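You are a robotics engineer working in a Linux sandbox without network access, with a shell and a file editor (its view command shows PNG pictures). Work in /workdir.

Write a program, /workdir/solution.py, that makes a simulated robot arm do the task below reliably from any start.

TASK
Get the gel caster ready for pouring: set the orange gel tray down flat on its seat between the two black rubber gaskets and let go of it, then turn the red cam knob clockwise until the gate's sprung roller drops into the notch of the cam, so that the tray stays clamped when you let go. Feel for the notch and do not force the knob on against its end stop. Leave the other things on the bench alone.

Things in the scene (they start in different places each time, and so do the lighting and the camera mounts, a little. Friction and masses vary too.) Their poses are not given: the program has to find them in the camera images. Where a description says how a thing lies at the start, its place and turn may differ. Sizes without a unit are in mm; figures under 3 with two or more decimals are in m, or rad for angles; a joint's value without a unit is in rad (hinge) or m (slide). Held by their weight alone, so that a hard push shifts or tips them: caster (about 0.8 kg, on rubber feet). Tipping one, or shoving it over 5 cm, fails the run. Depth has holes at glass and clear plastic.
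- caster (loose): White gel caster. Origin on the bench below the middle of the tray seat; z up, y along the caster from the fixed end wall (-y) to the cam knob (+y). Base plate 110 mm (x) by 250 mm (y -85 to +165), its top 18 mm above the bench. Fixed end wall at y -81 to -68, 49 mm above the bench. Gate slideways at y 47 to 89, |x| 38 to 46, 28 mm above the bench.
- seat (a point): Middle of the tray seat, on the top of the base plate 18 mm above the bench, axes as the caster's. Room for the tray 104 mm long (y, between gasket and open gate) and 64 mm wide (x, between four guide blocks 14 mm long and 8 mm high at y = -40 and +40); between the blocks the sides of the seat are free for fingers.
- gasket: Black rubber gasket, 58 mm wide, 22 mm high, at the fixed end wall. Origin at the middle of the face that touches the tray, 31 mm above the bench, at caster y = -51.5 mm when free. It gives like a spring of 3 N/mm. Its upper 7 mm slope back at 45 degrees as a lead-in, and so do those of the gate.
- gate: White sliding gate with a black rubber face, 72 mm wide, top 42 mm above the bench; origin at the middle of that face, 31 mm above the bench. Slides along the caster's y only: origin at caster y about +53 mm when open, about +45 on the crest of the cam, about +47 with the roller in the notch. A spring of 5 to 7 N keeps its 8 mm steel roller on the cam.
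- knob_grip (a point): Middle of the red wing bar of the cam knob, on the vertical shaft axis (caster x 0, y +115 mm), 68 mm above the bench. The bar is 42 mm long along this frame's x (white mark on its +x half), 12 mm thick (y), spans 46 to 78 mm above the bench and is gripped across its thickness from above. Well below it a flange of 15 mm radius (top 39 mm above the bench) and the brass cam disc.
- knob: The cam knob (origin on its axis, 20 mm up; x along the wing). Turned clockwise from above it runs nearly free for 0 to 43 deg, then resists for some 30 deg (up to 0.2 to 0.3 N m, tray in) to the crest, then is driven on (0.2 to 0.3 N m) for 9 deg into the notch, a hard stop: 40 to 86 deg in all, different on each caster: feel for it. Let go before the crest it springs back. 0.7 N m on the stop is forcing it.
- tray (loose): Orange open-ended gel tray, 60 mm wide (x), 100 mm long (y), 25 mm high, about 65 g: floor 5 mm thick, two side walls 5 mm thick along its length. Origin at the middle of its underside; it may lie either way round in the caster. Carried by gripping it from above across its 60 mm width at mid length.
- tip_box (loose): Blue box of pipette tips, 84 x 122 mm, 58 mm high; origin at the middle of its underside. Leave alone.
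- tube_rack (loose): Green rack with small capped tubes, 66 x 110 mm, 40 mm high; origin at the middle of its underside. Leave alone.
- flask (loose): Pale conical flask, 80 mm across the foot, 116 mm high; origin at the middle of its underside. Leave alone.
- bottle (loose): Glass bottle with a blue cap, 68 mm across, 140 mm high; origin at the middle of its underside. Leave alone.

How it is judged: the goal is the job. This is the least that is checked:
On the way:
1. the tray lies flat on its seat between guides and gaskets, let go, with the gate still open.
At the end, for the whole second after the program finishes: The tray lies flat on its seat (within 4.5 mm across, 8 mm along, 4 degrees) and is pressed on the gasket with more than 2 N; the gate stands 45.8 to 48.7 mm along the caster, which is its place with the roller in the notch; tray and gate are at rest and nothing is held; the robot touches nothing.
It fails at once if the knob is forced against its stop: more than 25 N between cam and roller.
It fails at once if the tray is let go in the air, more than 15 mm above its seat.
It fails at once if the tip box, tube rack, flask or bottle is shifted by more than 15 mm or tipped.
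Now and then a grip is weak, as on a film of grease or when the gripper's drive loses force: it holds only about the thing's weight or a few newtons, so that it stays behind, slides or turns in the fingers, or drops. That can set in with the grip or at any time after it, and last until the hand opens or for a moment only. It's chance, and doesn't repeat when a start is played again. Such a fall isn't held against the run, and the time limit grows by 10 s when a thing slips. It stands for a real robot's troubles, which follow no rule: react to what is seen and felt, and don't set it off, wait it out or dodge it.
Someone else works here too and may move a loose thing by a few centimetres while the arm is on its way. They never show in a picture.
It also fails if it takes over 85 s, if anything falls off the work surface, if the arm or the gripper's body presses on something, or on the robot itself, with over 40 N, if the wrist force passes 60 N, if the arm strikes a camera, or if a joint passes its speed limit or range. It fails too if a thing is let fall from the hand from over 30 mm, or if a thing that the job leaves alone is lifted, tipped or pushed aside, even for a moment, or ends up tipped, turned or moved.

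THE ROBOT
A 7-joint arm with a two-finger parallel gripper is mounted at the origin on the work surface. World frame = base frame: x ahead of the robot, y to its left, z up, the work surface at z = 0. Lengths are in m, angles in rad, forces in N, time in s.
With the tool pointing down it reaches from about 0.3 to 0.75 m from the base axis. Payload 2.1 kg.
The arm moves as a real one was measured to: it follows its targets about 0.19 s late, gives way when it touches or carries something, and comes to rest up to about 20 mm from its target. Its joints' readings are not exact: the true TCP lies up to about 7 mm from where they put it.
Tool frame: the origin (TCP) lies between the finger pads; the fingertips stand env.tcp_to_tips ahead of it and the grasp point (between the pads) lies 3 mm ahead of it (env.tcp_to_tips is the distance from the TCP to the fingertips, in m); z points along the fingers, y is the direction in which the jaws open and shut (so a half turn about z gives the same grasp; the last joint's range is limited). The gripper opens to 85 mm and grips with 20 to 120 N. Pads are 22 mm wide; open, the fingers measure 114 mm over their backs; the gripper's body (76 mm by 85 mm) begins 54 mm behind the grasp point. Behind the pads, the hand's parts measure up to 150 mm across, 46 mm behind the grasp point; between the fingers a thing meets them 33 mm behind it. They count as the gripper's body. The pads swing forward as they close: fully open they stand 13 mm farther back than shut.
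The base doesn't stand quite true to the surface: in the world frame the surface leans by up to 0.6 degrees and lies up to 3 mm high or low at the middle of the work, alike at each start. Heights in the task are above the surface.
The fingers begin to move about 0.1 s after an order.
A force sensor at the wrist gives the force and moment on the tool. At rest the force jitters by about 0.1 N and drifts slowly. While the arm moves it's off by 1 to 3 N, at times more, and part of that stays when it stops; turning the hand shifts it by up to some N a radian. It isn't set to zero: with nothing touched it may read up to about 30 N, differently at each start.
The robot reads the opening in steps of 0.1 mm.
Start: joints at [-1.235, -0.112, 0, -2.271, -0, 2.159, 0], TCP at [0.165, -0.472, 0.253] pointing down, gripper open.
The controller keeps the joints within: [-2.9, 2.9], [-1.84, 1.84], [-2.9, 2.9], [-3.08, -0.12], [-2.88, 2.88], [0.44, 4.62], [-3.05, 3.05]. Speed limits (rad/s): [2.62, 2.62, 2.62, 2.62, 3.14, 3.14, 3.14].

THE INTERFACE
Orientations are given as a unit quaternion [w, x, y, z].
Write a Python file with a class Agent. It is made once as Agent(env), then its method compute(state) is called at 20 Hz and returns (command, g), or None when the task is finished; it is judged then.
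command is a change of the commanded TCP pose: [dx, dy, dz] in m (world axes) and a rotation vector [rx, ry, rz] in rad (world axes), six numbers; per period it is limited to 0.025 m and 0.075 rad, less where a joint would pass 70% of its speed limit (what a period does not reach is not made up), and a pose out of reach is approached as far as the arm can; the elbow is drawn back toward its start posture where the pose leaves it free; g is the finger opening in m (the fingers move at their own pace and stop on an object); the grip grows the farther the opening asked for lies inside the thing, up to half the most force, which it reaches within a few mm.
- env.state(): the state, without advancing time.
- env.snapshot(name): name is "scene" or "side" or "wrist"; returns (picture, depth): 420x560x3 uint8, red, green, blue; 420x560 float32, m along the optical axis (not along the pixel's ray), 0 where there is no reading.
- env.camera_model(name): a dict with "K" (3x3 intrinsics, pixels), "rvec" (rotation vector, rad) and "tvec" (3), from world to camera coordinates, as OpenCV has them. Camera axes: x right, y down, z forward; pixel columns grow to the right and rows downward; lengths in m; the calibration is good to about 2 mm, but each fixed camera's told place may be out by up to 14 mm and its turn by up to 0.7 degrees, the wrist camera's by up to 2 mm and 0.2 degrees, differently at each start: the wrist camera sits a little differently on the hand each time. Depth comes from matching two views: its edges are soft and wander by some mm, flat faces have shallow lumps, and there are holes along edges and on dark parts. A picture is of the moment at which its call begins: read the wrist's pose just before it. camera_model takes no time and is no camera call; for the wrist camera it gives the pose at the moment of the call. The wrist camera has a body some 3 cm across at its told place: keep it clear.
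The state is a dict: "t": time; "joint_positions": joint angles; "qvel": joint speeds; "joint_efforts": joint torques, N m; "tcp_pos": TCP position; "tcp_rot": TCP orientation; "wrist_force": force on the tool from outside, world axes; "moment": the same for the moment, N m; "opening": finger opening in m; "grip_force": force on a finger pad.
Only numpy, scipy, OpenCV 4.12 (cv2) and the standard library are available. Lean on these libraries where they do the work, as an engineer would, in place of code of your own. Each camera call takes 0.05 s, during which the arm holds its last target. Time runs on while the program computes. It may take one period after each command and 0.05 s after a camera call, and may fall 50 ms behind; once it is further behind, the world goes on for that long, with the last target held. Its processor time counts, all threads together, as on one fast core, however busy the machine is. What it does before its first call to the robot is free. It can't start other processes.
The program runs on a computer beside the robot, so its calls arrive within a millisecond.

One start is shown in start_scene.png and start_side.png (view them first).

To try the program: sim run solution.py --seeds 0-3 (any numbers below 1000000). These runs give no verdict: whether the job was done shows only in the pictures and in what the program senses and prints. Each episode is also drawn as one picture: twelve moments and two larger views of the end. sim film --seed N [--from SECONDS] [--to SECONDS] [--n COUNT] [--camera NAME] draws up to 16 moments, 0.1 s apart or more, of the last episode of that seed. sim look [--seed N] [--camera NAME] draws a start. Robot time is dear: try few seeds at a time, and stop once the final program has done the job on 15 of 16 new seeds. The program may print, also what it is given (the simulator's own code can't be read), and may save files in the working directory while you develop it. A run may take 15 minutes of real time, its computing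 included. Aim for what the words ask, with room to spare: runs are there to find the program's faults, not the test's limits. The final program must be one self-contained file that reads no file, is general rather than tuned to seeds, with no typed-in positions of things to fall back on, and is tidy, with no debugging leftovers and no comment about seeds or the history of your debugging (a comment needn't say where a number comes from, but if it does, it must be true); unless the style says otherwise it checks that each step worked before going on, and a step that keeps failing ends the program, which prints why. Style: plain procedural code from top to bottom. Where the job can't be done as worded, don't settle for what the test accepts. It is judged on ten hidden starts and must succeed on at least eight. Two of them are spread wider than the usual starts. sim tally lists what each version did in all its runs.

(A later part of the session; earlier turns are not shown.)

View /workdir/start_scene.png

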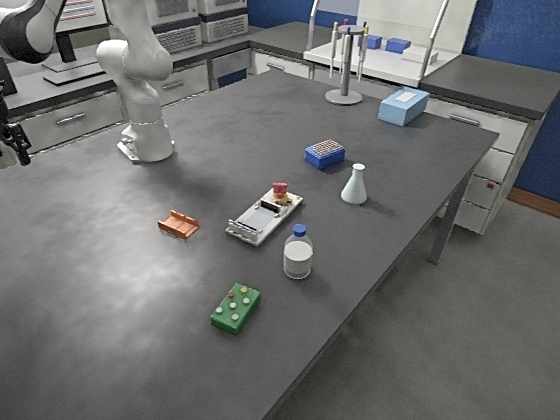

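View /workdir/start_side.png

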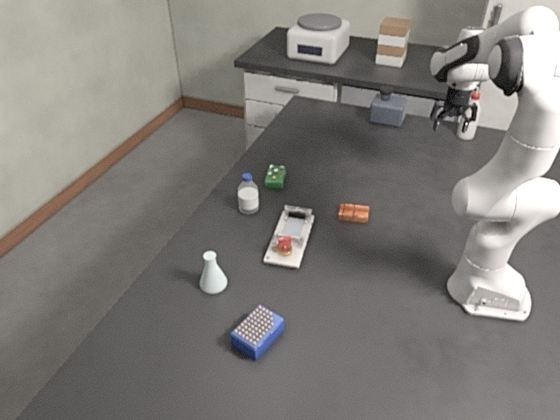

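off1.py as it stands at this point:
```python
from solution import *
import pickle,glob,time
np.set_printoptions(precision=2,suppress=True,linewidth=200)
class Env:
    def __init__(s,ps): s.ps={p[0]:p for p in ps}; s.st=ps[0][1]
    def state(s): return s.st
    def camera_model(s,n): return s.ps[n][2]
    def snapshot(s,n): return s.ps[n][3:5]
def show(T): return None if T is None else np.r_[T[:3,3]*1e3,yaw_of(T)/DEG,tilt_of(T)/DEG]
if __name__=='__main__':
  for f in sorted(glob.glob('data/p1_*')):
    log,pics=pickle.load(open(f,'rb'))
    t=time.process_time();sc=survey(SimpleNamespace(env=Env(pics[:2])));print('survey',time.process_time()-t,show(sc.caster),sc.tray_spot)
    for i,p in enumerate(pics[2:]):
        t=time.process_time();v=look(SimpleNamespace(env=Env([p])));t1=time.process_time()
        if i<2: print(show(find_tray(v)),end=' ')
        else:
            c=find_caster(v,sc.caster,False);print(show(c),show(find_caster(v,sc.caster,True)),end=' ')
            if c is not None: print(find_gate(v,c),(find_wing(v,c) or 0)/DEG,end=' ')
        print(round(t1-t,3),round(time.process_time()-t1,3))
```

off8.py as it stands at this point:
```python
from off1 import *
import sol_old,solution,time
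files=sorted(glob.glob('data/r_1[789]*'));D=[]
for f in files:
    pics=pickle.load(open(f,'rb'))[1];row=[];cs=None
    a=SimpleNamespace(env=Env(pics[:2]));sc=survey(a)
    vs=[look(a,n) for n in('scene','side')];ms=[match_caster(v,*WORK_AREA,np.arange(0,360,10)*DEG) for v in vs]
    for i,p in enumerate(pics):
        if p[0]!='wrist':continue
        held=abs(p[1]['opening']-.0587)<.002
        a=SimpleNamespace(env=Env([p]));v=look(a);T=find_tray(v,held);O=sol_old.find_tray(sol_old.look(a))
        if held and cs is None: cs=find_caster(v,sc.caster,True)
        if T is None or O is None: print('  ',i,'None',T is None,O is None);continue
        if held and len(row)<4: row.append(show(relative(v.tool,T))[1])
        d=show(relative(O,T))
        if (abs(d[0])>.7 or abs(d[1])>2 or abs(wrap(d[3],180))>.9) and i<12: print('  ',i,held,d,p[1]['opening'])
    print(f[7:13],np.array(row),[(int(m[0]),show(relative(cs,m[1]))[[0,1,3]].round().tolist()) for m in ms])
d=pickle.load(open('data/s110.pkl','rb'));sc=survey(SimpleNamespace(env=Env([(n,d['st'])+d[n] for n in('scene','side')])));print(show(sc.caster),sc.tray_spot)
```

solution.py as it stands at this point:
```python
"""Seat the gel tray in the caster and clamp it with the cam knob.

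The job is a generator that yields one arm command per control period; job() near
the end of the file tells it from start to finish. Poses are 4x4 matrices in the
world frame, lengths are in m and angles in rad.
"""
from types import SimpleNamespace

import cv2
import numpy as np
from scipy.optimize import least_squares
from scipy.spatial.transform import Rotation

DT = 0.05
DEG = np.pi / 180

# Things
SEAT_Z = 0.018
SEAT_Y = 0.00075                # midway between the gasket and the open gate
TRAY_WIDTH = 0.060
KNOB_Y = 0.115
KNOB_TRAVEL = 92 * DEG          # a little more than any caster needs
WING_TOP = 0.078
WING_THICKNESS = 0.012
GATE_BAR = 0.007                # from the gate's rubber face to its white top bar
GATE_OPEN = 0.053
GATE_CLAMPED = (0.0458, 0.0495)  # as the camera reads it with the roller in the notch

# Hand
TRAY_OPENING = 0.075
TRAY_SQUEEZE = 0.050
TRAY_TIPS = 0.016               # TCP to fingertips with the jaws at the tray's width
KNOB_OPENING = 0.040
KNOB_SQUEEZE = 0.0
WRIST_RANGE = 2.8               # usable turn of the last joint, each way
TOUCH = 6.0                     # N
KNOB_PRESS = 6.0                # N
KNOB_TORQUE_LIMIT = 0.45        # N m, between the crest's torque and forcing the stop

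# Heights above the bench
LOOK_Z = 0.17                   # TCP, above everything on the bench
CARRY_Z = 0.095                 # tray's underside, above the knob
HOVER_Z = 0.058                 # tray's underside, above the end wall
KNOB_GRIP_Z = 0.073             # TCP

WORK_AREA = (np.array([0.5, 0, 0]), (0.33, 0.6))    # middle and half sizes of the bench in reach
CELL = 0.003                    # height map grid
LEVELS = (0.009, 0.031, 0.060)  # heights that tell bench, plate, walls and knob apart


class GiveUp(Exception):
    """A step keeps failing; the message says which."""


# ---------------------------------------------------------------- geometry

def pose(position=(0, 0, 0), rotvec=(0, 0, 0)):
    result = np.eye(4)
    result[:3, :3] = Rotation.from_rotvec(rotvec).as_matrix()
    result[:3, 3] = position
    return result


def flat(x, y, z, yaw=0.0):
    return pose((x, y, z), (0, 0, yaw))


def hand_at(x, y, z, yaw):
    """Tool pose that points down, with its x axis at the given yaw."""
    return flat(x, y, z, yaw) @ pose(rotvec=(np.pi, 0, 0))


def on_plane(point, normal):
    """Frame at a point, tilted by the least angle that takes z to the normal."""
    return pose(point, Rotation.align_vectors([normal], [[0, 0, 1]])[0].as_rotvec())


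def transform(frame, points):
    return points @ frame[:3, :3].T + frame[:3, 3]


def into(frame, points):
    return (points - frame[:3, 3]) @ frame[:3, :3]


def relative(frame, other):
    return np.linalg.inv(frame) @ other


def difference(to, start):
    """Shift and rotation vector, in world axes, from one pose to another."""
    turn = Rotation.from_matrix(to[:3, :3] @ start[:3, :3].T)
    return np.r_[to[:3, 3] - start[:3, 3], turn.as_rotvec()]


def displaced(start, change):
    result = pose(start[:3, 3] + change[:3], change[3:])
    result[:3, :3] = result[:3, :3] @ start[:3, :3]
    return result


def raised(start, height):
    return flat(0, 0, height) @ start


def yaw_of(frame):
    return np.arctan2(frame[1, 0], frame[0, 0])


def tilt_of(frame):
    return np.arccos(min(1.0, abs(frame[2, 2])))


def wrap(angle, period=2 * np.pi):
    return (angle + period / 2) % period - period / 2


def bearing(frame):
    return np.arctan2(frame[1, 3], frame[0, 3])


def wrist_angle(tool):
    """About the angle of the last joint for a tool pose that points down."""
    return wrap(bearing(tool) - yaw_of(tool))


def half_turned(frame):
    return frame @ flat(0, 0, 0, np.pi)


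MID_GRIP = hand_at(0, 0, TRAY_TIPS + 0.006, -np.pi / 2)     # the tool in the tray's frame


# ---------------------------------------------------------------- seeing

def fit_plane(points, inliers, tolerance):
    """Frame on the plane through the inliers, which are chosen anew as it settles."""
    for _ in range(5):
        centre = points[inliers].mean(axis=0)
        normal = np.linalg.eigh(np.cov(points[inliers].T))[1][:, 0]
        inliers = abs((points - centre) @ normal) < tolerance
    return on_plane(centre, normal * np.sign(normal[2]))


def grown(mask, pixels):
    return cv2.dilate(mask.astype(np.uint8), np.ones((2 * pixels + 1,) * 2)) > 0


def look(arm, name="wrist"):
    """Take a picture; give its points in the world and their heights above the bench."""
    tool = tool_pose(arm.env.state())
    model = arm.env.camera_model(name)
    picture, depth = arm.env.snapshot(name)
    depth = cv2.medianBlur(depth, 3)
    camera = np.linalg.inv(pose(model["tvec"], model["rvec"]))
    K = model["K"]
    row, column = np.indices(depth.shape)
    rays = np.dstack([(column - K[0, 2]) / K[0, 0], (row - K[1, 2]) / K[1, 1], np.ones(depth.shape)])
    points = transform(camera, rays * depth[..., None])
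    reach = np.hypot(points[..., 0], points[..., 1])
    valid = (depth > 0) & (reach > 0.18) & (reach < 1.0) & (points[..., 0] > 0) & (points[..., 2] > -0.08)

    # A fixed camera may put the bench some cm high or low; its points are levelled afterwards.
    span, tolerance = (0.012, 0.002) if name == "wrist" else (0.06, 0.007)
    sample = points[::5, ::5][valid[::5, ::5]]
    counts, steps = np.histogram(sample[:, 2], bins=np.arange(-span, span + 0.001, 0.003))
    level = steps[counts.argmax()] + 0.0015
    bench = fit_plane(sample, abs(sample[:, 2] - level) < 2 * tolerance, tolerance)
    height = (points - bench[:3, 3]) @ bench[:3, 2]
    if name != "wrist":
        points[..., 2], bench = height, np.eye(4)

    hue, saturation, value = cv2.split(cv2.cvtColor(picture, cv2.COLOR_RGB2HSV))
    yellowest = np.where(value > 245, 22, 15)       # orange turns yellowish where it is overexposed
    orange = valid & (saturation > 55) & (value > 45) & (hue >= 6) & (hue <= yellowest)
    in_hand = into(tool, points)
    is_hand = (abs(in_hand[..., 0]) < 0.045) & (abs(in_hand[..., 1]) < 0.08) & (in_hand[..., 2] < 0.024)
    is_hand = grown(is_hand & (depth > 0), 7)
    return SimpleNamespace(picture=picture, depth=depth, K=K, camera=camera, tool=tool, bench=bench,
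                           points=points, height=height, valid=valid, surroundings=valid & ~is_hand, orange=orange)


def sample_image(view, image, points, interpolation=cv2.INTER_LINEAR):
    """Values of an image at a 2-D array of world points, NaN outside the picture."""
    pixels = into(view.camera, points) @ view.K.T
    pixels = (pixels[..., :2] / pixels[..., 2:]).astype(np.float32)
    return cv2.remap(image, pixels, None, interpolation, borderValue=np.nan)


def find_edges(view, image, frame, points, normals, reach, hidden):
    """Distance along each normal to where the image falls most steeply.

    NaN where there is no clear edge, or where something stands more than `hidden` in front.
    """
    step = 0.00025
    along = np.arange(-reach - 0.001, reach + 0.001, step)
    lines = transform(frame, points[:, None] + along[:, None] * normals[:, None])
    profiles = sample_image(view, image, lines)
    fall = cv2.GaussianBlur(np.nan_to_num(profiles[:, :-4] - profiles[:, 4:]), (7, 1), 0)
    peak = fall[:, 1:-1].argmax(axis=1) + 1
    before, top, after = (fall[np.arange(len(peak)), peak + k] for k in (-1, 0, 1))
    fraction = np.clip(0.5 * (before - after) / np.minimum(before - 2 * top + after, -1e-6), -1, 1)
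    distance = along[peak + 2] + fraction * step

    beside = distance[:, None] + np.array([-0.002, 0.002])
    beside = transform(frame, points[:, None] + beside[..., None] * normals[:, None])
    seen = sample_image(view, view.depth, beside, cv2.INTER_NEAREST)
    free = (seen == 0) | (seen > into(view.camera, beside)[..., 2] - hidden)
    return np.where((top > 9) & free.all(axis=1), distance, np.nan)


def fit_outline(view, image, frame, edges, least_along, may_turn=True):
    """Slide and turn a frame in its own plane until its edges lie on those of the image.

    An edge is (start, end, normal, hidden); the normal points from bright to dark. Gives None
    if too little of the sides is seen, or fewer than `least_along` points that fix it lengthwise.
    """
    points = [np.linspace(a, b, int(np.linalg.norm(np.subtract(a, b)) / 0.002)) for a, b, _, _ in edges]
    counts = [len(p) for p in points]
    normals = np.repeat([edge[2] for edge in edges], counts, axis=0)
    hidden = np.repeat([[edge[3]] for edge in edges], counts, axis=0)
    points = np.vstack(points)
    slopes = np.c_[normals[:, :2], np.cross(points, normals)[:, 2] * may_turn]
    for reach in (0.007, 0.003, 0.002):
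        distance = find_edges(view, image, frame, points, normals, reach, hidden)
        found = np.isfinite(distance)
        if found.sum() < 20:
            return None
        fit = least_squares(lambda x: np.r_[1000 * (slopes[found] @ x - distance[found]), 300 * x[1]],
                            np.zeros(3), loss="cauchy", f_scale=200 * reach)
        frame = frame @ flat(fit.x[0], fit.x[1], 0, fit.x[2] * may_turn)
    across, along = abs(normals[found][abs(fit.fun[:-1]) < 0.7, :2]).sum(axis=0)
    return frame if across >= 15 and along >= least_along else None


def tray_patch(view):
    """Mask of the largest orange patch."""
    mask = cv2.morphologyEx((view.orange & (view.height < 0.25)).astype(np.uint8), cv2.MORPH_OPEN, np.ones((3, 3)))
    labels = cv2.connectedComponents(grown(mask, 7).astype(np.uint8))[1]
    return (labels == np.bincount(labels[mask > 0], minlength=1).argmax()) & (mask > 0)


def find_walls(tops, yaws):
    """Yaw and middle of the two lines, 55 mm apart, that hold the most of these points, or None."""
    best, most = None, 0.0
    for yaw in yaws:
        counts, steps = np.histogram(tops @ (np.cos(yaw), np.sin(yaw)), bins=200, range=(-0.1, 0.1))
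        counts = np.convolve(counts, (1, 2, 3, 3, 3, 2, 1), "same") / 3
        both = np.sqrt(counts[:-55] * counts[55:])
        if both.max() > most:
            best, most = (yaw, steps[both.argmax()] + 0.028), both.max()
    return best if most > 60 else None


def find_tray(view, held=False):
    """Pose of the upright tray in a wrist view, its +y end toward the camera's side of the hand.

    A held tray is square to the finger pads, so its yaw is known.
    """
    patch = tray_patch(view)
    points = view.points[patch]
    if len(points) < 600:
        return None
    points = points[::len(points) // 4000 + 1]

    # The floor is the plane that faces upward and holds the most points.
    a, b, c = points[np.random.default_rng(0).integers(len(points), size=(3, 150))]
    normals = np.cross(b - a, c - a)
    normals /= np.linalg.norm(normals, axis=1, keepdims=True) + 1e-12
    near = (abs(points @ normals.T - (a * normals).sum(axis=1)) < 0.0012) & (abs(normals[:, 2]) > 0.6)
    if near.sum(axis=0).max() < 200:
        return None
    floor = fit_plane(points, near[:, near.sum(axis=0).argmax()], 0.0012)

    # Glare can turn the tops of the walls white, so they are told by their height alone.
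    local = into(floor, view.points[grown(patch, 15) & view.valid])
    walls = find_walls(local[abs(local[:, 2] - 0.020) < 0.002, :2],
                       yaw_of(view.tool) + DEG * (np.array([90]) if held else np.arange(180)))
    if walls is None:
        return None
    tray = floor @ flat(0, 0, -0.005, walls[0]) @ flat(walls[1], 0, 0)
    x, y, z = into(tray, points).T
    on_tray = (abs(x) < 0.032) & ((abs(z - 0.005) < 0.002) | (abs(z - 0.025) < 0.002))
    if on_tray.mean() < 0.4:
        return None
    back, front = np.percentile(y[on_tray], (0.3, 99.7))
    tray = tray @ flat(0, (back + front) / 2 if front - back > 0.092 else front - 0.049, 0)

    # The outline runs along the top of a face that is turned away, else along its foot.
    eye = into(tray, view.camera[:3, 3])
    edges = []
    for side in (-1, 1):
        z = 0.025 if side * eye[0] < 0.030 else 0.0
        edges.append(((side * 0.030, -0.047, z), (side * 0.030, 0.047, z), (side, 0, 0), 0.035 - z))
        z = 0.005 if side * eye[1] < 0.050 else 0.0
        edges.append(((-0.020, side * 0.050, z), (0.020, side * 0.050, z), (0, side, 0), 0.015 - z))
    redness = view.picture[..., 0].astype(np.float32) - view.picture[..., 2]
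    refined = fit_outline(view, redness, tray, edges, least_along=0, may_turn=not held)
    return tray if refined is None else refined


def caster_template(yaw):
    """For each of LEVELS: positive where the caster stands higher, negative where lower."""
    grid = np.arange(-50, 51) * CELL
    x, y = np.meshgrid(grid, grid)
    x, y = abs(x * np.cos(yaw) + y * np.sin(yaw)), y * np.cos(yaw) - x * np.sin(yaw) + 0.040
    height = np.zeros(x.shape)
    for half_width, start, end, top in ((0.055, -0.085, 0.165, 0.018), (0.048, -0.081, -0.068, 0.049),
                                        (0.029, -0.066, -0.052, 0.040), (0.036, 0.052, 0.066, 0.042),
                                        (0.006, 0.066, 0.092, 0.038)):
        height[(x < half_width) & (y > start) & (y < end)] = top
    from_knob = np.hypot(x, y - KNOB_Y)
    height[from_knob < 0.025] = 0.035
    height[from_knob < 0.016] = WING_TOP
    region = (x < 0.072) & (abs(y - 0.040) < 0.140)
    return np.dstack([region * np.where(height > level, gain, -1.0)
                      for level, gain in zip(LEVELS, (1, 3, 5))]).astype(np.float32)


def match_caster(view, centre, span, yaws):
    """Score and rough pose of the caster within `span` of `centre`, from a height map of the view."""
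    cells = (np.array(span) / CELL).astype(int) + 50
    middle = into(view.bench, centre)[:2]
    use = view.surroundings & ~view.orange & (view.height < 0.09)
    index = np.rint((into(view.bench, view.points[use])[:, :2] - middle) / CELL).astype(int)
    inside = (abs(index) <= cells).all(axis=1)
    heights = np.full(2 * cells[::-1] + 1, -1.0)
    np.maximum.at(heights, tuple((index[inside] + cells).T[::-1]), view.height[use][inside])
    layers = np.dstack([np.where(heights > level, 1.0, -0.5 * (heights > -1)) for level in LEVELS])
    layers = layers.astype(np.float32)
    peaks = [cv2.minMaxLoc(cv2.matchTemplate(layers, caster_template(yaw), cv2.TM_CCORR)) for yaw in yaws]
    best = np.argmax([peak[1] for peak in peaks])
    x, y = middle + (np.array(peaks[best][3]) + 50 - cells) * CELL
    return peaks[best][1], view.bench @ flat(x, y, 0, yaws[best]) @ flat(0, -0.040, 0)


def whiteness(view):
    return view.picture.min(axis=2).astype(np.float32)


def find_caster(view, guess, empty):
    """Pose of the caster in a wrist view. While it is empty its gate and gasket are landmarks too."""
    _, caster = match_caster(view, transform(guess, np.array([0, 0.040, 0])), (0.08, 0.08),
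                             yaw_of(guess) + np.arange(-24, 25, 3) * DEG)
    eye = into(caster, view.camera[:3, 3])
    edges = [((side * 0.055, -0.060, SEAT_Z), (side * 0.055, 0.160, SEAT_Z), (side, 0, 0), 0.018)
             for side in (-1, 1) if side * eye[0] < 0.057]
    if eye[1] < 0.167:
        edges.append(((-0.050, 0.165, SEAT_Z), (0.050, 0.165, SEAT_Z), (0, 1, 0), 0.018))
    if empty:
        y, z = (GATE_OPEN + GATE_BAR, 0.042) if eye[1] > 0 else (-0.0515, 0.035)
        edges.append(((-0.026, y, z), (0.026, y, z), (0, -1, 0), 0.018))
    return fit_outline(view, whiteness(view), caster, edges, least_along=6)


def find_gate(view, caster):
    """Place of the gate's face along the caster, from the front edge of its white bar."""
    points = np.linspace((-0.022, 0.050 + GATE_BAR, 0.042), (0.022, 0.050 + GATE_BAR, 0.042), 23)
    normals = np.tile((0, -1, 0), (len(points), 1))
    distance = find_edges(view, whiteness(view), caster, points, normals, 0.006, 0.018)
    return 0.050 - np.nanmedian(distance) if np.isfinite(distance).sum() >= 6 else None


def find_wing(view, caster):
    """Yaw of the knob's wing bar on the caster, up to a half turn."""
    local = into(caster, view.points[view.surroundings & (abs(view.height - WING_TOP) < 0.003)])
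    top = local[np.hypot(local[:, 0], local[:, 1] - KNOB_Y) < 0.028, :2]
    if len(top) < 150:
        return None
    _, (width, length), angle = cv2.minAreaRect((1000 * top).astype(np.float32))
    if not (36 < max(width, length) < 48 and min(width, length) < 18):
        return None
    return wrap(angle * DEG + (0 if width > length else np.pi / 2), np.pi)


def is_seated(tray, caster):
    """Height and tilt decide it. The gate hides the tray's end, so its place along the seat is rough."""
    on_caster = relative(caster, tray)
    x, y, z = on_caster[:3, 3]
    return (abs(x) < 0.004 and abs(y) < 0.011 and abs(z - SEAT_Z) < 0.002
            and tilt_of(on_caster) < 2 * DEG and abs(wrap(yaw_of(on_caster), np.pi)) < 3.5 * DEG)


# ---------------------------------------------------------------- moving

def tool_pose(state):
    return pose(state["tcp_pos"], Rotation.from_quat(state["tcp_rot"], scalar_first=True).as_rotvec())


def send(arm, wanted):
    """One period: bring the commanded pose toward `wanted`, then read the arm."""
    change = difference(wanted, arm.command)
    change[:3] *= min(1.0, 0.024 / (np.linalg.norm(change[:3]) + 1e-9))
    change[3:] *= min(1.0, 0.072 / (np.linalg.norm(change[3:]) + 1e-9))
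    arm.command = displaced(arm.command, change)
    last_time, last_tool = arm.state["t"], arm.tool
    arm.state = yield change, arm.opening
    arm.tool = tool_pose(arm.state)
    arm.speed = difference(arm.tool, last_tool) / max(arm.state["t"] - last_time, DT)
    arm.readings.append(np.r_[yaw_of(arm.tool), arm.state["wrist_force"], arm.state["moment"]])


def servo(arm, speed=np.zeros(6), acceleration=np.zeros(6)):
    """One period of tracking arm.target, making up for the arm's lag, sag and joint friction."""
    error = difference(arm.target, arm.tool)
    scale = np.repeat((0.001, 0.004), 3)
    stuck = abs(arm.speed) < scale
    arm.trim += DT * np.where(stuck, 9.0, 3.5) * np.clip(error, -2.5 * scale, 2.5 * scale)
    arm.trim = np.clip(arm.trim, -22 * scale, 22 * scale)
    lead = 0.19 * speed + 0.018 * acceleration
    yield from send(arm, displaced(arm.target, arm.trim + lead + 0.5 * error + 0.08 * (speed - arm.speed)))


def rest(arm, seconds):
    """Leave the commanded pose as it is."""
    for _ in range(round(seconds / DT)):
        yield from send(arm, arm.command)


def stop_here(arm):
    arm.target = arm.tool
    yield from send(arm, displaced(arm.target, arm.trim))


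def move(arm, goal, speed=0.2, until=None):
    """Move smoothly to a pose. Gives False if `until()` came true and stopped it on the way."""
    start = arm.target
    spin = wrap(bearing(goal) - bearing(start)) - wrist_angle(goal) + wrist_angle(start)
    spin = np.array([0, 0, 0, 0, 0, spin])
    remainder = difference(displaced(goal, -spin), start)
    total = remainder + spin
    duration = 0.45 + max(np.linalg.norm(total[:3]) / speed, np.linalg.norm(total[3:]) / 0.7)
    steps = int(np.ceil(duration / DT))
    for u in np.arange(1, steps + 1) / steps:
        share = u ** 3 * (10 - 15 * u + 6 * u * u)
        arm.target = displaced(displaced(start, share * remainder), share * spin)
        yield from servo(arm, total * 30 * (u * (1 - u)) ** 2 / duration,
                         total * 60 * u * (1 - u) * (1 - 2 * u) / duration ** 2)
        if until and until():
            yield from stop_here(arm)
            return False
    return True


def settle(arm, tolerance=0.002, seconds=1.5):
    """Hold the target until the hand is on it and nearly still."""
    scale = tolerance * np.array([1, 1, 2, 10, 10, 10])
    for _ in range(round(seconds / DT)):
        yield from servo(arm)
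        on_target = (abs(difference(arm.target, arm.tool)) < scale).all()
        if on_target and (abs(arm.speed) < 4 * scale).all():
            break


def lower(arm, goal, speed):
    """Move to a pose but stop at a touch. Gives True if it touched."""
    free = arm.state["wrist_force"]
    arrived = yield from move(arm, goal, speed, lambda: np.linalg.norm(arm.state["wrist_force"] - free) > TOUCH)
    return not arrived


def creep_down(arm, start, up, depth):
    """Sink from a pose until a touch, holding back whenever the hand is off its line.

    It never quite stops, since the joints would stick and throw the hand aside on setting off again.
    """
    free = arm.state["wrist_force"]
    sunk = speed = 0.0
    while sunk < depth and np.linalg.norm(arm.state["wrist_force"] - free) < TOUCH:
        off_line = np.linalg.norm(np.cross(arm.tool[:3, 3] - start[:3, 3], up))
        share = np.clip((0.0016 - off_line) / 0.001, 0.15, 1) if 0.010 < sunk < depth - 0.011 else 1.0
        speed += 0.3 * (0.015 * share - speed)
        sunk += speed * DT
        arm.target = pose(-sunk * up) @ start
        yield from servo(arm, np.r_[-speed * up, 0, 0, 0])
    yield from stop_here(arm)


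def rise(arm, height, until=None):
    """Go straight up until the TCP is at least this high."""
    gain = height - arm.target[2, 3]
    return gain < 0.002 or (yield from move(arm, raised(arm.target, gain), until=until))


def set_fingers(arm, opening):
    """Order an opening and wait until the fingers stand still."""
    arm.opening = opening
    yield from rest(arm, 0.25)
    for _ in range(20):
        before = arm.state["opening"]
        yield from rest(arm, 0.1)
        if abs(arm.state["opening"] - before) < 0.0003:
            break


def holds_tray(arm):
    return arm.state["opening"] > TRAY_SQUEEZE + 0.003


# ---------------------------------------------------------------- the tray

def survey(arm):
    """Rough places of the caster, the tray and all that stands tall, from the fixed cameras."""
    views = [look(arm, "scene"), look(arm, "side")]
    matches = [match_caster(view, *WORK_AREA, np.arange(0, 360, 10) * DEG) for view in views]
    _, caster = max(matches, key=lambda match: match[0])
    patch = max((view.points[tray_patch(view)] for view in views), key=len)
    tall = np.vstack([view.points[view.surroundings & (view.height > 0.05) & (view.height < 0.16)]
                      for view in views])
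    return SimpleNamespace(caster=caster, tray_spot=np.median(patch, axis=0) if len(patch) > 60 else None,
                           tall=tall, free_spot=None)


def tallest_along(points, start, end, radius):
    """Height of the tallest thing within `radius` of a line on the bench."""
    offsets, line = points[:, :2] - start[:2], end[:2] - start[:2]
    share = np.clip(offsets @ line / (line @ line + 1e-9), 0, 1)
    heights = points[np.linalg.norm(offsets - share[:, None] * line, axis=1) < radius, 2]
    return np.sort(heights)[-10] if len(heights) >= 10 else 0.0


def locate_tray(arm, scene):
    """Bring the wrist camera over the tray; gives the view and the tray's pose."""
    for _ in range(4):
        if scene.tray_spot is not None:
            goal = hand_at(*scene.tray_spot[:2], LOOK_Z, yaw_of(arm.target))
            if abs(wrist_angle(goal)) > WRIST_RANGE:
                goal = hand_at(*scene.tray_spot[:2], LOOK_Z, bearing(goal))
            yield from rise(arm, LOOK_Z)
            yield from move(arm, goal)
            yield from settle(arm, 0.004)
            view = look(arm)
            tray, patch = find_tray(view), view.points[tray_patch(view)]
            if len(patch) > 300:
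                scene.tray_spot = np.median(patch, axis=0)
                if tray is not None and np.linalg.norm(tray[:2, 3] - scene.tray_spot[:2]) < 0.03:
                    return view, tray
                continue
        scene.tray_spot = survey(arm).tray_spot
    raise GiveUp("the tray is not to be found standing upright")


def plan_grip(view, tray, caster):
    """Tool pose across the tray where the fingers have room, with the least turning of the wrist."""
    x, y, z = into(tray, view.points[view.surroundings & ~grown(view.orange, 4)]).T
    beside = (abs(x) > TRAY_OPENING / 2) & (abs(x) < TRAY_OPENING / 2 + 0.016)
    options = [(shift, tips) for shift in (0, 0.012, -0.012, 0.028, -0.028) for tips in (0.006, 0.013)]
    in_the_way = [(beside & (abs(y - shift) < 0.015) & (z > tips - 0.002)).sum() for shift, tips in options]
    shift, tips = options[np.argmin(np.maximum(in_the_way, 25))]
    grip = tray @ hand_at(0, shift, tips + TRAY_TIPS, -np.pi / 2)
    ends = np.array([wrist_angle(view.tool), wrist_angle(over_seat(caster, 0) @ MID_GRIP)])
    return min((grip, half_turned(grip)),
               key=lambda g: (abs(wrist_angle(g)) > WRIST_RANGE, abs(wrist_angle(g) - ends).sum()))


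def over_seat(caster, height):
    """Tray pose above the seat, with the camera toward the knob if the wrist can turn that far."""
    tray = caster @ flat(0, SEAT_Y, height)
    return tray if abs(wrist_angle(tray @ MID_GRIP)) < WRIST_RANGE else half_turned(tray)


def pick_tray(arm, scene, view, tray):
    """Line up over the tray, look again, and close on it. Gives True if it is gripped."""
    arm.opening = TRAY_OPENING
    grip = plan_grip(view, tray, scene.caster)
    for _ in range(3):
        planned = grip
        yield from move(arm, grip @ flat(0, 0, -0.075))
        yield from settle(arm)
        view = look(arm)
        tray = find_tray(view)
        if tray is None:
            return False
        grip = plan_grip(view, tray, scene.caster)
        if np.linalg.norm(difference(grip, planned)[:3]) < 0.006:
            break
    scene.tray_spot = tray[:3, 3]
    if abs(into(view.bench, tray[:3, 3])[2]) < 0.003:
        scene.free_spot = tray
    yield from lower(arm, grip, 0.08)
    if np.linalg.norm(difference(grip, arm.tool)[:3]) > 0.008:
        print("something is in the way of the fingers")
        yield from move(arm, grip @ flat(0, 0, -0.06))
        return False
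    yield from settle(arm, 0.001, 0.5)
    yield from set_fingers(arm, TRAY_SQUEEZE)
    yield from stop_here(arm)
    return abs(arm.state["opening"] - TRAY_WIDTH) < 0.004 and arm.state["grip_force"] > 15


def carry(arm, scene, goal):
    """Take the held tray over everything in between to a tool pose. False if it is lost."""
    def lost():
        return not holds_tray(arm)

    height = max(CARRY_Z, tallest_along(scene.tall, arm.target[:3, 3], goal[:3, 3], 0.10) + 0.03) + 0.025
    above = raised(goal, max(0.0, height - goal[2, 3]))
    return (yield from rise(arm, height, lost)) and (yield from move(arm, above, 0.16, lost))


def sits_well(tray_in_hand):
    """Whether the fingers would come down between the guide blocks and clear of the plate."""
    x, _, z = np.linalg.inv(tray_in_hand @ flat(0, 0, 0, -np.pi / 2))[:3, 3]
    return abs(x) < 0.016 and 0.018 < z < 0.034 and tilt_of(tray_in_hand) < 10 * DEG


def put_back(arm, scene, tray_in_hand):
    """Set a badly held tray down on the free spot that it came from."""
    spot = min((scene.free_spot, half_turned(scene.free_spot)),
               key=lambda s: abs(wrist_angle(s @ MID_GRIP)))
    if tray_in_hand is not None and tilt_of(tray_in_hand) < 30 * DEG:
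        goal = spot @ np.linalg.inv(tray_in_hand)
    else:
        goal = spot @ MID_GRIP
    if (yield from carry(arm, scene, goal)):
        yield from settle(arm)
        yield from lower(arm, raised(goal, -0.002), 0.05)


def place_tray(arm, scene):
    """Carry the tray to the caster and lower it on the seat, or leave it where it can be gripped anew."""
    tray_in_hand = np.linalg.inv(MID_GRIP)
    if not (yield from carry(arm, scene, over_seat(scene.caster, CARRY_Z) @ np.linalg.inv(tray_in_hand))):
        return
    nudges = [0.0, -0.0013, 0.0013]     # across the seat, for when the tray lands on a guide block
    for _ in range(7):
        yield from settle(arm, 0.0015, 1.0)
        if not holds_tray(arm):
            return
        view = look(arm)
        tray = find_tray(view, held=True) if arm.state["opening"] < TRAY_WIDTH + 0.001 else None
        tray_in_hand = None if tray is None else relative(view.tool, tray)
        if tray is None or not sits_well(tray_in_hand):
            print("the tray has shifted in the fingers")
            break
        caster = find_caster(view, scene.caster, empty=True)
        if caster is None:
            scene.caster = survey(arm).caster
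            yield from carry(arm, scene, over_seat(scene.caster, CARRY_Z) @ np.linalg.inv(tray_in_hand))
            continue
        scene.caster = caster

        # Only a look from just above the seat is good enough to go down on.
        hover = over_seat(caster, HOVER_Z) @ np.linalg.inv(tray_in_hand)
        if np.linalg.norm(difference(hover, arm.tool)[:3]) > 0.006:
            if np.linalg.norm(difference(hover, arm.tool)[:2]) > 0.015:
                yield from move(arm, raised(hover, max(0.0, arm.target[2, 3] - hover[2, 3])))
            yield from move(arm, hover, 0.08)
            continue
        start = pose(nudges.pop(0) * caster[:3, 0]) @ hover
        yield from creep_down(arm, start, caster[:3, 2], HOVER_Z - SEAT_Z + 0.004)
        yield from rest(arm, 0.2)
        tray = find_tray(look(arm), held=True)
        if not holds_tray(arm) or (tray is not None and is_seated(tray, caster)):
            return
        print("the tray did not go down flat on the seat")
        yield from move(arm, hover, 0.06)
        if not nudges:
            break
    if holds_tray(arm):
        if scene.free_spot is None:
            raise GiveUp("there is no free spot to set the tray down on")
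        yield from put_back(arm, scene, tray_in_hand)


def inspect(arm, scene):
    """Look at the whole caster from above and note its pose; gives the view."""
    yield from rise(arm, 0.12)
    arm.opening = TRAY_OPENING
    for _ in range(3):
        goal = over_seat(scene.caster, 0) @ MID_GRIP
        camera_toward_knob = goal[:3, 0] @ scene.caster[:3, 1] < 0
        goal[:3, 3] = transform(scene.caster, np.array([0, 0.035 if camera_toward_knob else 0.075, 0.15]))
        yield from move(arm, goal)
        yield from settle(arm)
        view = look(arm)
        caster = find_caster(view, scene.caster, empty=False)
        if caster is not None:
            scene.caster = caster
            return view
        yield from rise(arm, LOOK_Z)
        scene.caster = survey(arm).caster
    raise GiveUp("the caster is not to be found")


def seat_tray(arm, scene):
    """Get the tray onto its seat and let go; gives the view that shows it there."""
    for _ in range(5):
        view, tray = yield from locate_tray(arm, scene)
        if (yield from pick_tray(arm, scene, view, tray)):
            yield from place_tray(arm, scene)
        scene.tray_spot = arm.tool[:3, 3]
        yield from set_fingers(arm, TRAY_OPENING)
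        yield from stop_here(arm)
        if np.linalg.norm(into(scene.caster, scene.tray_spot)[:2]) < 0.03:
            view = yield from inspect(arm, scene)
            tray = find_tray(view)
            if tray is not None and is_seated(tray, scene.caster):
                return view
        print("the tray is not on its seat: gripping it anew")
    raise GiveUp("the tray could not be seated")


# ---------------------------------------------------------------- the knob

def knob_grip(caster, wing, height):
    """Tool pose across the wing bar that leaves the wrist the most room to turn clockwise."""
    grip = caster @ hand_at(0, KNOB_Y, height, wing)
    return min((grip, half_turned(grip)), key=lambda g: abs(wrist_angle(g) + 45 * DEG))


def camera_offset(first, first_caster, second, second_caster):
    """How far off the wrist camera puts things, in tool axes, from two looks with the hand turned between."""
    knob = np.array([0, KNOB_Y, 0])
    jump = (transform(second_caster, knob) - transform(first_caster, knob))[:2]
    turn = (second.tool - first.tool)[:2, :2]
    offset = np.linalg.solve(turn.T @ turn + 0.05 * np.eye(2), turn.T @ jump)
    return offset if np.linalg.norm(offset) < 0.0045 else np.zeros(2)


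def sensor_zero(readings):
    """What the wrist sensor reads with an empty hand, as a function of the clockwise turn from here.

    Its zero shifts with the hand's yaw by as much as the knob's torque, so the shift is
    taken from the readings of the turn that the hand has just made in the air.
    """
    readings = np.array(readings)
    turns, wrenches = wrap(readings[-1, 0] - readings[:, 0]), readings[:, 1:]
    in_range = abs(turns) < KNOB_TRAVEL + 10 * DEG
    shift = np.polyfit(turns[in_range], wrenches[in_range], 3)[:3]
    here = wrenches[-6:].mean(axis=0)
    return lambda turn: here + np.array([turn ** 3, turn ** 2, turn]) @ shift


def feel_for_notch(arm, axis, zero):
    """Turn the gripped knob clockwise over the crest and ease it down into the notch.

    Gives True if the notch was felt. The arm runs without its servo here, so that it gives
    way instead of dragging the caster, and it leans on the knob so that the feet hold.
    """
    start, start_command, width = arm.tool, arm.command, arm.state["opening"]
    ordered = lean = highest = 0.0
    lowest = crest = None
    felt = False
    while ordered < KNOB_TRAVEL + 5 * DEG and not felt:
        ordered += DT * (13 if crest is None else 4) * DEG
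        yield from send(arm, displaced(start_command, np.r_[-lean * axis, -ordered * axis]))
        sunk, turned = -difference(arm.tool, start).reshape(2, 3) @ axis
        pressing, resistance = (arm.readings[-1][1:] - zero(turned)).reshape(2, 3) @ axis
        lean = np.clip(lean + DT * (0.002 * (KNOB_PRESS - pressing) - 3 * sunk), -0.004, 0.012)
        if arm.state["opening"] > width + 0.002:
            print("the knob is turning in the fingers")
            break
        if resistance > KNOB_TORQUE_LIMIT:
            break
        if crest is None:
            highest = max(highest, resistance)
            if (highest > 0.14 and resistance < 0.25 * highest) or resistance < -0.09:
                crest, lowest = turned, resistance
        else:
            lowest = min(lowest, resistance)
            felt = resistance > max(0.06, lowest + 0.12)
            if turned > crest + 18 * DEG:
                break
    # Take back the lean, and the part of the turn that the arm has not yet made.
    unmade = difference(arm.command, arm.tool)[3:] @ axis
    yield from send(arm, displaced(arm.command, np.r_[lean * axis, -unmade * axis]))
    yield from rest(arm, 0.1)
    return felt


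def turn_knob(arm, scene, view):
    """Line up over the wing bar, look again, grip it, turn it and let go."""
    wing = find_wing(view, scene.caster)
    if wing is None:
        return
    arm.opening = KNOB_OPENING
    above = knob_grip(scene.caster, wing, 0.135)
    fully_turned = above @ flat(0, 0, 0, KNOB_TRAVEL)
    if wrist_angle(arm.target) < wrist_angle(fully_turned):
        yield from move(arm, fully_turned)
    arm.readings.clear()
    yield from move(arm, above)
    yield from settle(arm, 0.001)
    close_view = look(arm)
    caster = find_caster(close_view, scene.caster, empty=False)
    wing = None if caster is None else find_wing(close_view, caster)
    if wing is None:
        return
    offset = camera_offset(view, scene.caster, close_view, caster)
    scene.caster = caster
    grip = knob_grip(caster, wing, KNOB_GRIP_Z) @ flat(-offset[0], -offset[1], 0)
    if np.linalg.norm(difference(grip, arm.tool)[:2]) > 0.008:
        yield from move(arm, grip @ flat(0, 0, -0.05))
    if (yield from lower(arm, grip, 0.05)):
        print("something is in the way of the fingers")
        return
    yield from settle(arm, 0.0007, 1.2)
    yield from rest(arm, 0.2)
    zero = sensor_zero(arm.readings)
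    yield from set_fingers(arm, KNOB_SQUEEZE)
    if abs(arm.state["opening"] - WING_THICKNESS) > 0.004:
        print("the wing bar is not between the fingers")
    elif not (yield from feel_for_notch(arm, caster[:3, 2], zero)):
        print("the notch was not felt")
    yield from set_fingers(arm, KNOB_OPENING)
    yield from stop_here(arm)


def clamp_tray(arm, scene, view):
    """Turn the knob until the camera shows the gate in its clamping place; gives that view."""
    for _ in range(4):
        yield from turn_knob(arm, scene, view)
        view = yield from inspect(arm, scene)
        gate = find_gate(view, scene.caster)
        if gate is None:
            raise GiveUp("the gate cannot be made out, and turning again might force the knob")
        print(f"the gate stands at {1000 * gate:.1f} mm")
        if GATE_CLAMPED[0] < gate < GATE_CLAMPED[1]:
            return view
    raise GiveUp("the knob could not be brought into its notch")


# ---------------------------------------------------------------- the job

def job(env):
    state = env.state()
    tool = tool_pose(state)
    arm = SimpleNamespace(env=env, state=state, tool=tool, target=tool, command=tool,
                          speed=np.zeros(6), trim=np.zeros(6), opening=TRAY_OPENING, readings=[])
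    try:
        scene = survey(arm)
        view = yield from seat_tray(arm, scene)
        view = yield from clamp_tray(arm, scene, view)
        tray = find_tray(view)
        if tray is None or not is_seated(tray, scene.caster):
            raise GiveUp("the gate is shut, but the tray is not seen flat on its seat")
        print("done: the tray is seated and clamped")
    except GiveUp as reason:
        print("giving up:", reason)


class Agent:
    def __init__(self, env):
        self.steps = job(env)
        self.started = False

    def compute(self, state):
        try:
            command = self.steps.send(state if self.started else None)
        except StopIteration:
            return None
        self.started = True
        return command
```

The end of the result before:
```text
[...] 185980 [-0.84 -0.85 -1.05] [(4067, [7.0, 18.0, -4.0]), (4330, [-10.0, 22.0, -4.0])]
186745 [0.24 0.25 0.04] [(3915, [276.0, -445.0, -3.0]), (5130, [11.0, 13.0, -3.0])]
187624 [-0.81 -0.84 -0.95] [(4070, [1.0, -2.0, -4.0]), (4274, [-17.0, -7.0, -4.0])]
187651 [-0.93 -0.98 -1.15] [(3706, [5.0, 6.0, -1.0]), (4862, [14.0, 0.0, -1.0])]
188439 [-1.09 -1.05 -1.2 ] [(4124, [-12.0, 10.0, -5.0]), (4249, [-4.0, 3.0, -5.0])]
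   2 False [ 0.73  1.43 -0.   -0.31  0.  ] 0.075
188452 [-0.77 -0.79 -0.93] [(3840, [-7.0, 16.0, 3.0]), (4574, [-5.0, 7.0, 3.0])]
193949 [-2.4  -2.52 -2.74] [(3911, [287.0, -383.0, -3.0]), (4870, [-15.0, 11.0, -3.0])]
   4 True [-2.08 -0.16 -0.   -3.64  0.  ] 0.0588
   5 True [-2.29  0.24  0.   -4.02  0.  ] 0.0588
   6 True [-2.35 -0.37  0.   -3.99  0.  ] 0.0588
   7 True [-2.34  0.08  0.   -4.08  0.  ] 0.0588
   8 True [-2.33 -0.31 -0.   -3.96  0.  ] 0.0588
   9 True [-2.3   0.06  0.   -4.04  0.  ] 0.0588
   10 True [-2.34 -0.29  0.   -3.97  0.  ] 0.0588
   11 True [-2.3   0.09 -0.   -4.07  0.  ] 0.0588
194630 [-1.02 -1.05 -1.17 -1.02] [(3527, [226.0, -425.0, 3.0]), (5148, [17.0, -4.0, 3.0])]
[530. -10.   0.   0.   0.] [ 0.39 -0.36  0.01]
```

```bash
cd /workdir; cat > e8.py <<'E'
exec(open('ed.py').read())
rep("""    in_hand = into(tool, points)
""","""    green_or_blue = (saturation > 50) & (hue > 35) & (hue < 135)
    in_hand = into(tool, points)
""")
rep("valid=valid, surroundings=valid & ~is_hand, orange=orange)","""valid=valid, surroundings=valid & ~is_hand,
                           orange=orange, green_or_blue=green_or_blue)""")
between("    heights = np.full(2 * cells","    layers = layers.astype",'''    heights = np.full(2 * cells[::-1] + 1, -1.0, np.float32)
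    caster_like = np.where(grown(view.green_or_blue, 2), 0.0, view.height)
    np.maximum.at(heights, tuple((index[inside] + cells).T[::-1]), caster_like[use][inside])
    heights = np.where(heights > -1, heights, cv2.dilate(heights, np.ones((3, 3))))
    layers = np.dstack([np.where(heights > level, 1.0, -0.5 * (heights > -1)) for level in LEVELS])
''')
save()
E
python3 e8.py; cat > off9.py <<'E'
from off1 import *
import sol_old,copy
for f in sorted(glob.glob('data/r_1[789]*')):
    pics=pickle.load(open(f,'rb'))[1]
    a=SimpleNamespace(env=Env(pics[:2]));Y=np.arange(0,360,10)*DEG
    vs=[look(a,n) for n in('scene','side')];ms=[match_caster(v,*WORK_AREA,Y) for v in vs];g=max(ms,key=lambda m:m[0])[1]
    rv=[]
    for v,m in zip(vs,ms):
        flip=match_caster(v,*WORK_AREA,yaw_of(g)+np.arange(150,211,10)*DEG)[0]
        v.surroundings=v.surroundings&(np.linalg.norm(into(g@flat(0,.04,0),v.points)[...,:2],axis=2)>.17);rv.append((int(flip),int(match_caster(v,*WORK_AREA,Y[::2])[0])))
    cs=None;worst=0
    for i,p in enumerate(pics):
        if p[0]!='wrist' or np.linalg.norm(into(g,p[1]['tcp_pos'])[:2])>.13 or p[1]['tcp_pos'][2]<.07 or i>12:continue
        e=abs(p[1]['opening']-.0587)<.002;a=SimpleNamespace(env=Env([p]));c=find_caster(look(a),g,e);o=sol_old.find_caster(sol_old.look(a),g,e)
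        if c is None or o is None: print('  ',i,c is None,o is None);continue
        cs=c if cs is None else cs;worst=max(worst,abs(show(relative(o,c))[:4]).max())
    print(f[7:13],[(int(m[0]),show(relative(cs,m[1]))[[0,1,3]].round().tolist()) for m in ms],rv,round(worst,2))
E
python3 off9.py
```

```text
   6 True True
175609 [(8020, [-4.0, 6.0, -1.0]), (7980, [-8.0, 8.0, -1.0])] [(5854, 3796), (5870, 4726)] 0.0
   6 True True
175944 [(7281, [5.0, 4.0, 2.0]), (8183, [-3.0, 0.0, 2.0])] [(5550, 3888), (6215, 4138)] 0.0
177951 [(7343, [-16.0, 3.0, -4.0]), (8143, [1.0, -1.0, -4.0])] [(5425, 4073), (6057, 4402)] 0.0
177962 [(7281, [5.0, 4.0, 1.0]), (8183, [-3.0, 0.0, 1.0])] [(5550, 3888), (6215, 4138)] 0.0
178032 [(6889, [-10.0, 6.0, -4.0]), (8166, [-1.0, -3.0, -4.0])] [(5163, 4213), (6102, 4500)] 0.0
178667 [(7781, [-16.0, 17.0, -3.0]), (7732, [16.0, 23.0, -3.0])] [(5623, 4288), (5962, 4600)] 0.0
180155 [(7638, [-6.0, -1.0, -2.0]), (8149, [2.0, 3.0, -2.0])] [(5613, 4146), (6112, 4371)] 0.0
180164 [(6889, [-10.0, 6.0, -4.0]), (8166, [-1.0, -3.0, -4.0])] [(5163, 4213), (6102, 4500)] 0.0
180176 [(7781, [-16.0, 16.0, -3.0]), (7732, [16.0, 23.0, -3.0])] [(5623, 4288), (5962, 4600)] 0.0
180189 [(7534, [-10.0, 8.0, -5.0]), (7962, [9.0, 9.0, 5.0])] [(5720, 4219), (6142, 4401)] 0.01
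180735 [(7310, [-9.0, 13.0, 0.0]), (8383, [4.0, 10.0, 0.0])] [(5461, 4198), (6284, 4339)] 0.0
180875 [(7486, [10.0, 2.0, -2.0]), (8454, [-11.0, -11.0, -2.0])] [(5649, 4084), (6381, 4181)] 0.0
182752 [(7638, [-7.0, -1.0, -2.0]), (8149, [2.0, 4.0, -2.0])] [(5613, 4146), (6112, 4371)] 0.0
182813 [(7857, [-10.0, 11.0, -2.0]), (8293, [6.0, 14.0, -2.0])] [(6031, 4105), (6155, 4401)] 0.0
182821 [(7082, [-8.0, 21.0, -6.0]), (7743, [-7.0, 18.0, -6.0])] [(5176, 4057), (5934, 4288)] 0.0
182824 [(7622, [-13.0, -5.0, -1.0]), (7861, [13.0, 11.0, -1.0])] [(5679, 3518), (6004, 4728)] 0.0
183365 [(7080, [3.0, 5.0, 2.0]), (8184, [9.0, 9.0, 2.0])] [(5526, 4328), (6390, 4378)] 0.0
183406 [(7219, [-11.0, 16.0, -5.0]), (8152, [7.0, 2.0, -5.0])] [(5685, 3982), (6116, 4379)] 0.0
183411 [(7010, [-11.0, 11.0, -1.0]), (7902, [-10.0, 5.0, -1.0])] [(5029, 4169), (5586, 4258)] 0.0
183441 [(7568, [-4.0, 10.0, -2.0]), (8239, [-6.0, 6.0, -2.0])] [(5491, 4122), (6164, 4726)] 0.0
184443 [(7197, [1.0, 18.0, -4.0]), (8157, [13.0, -8.0, -4.0])] [(5404, 4161), (6394, 4406)] 0.0
   6 True True
185172 [(6503, [-6.0, 5.0, -5.0]), (7960, [-5.0, -4.0, -5.0])] [(4815, 4117), (5867, 4292)] 0.0
185980 [(7632, [-3.0, 18.0, -4.0]), (8041, [-6.0, 20.0, -4.0])] [(5535, 4320), (6036, 4625)] 0.0
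186745 [(7499, [-18.0, 4.0, -3.0]), (8339, [12.0, 10.0, -3.0])] [(5522, 3875), (6339, 4457)] 0.01
   6 True True
187624 [(7681, [-7.0, 3.0, -4.0]), (8102, [-14.0, -9.0, -4.0])] [(5588, 3859), (5873, 4692)] 0.0
   6 True True
187651 [(7435, [0.0, 8.0, -1.0]), (8298, [15.0, -2.0, -1.0])] [(5732, 4205), (6224, 4612)] 0.0
   6 True True
188439 [(7620, [-18.0, 16.0, -5.0]), (7886, [6.0, -1.0, 5.0])] [(5596, 3805), (6053, 4746)] 0.0
   5 True True
   6 True True
188452 [(7627, [-10.0, 20.0, 3.0]), (7965, [-3.0, 4.0, 3.0])] [(5841, 4145), (5977, 4548)] 0.0
193949 [(7225, [-7.0, 24.0, -3.0]), (7942, [-12.0, 8.0, -3.0])] [(5467, 4075), (6090, 4706)] 0.0
194630 [(7229, [-7.0, 4.0, 3.0]), (8220, [19.0, -11.0, 3.0])] [(5760, 4329), (5983, 4708)] 0.38
```

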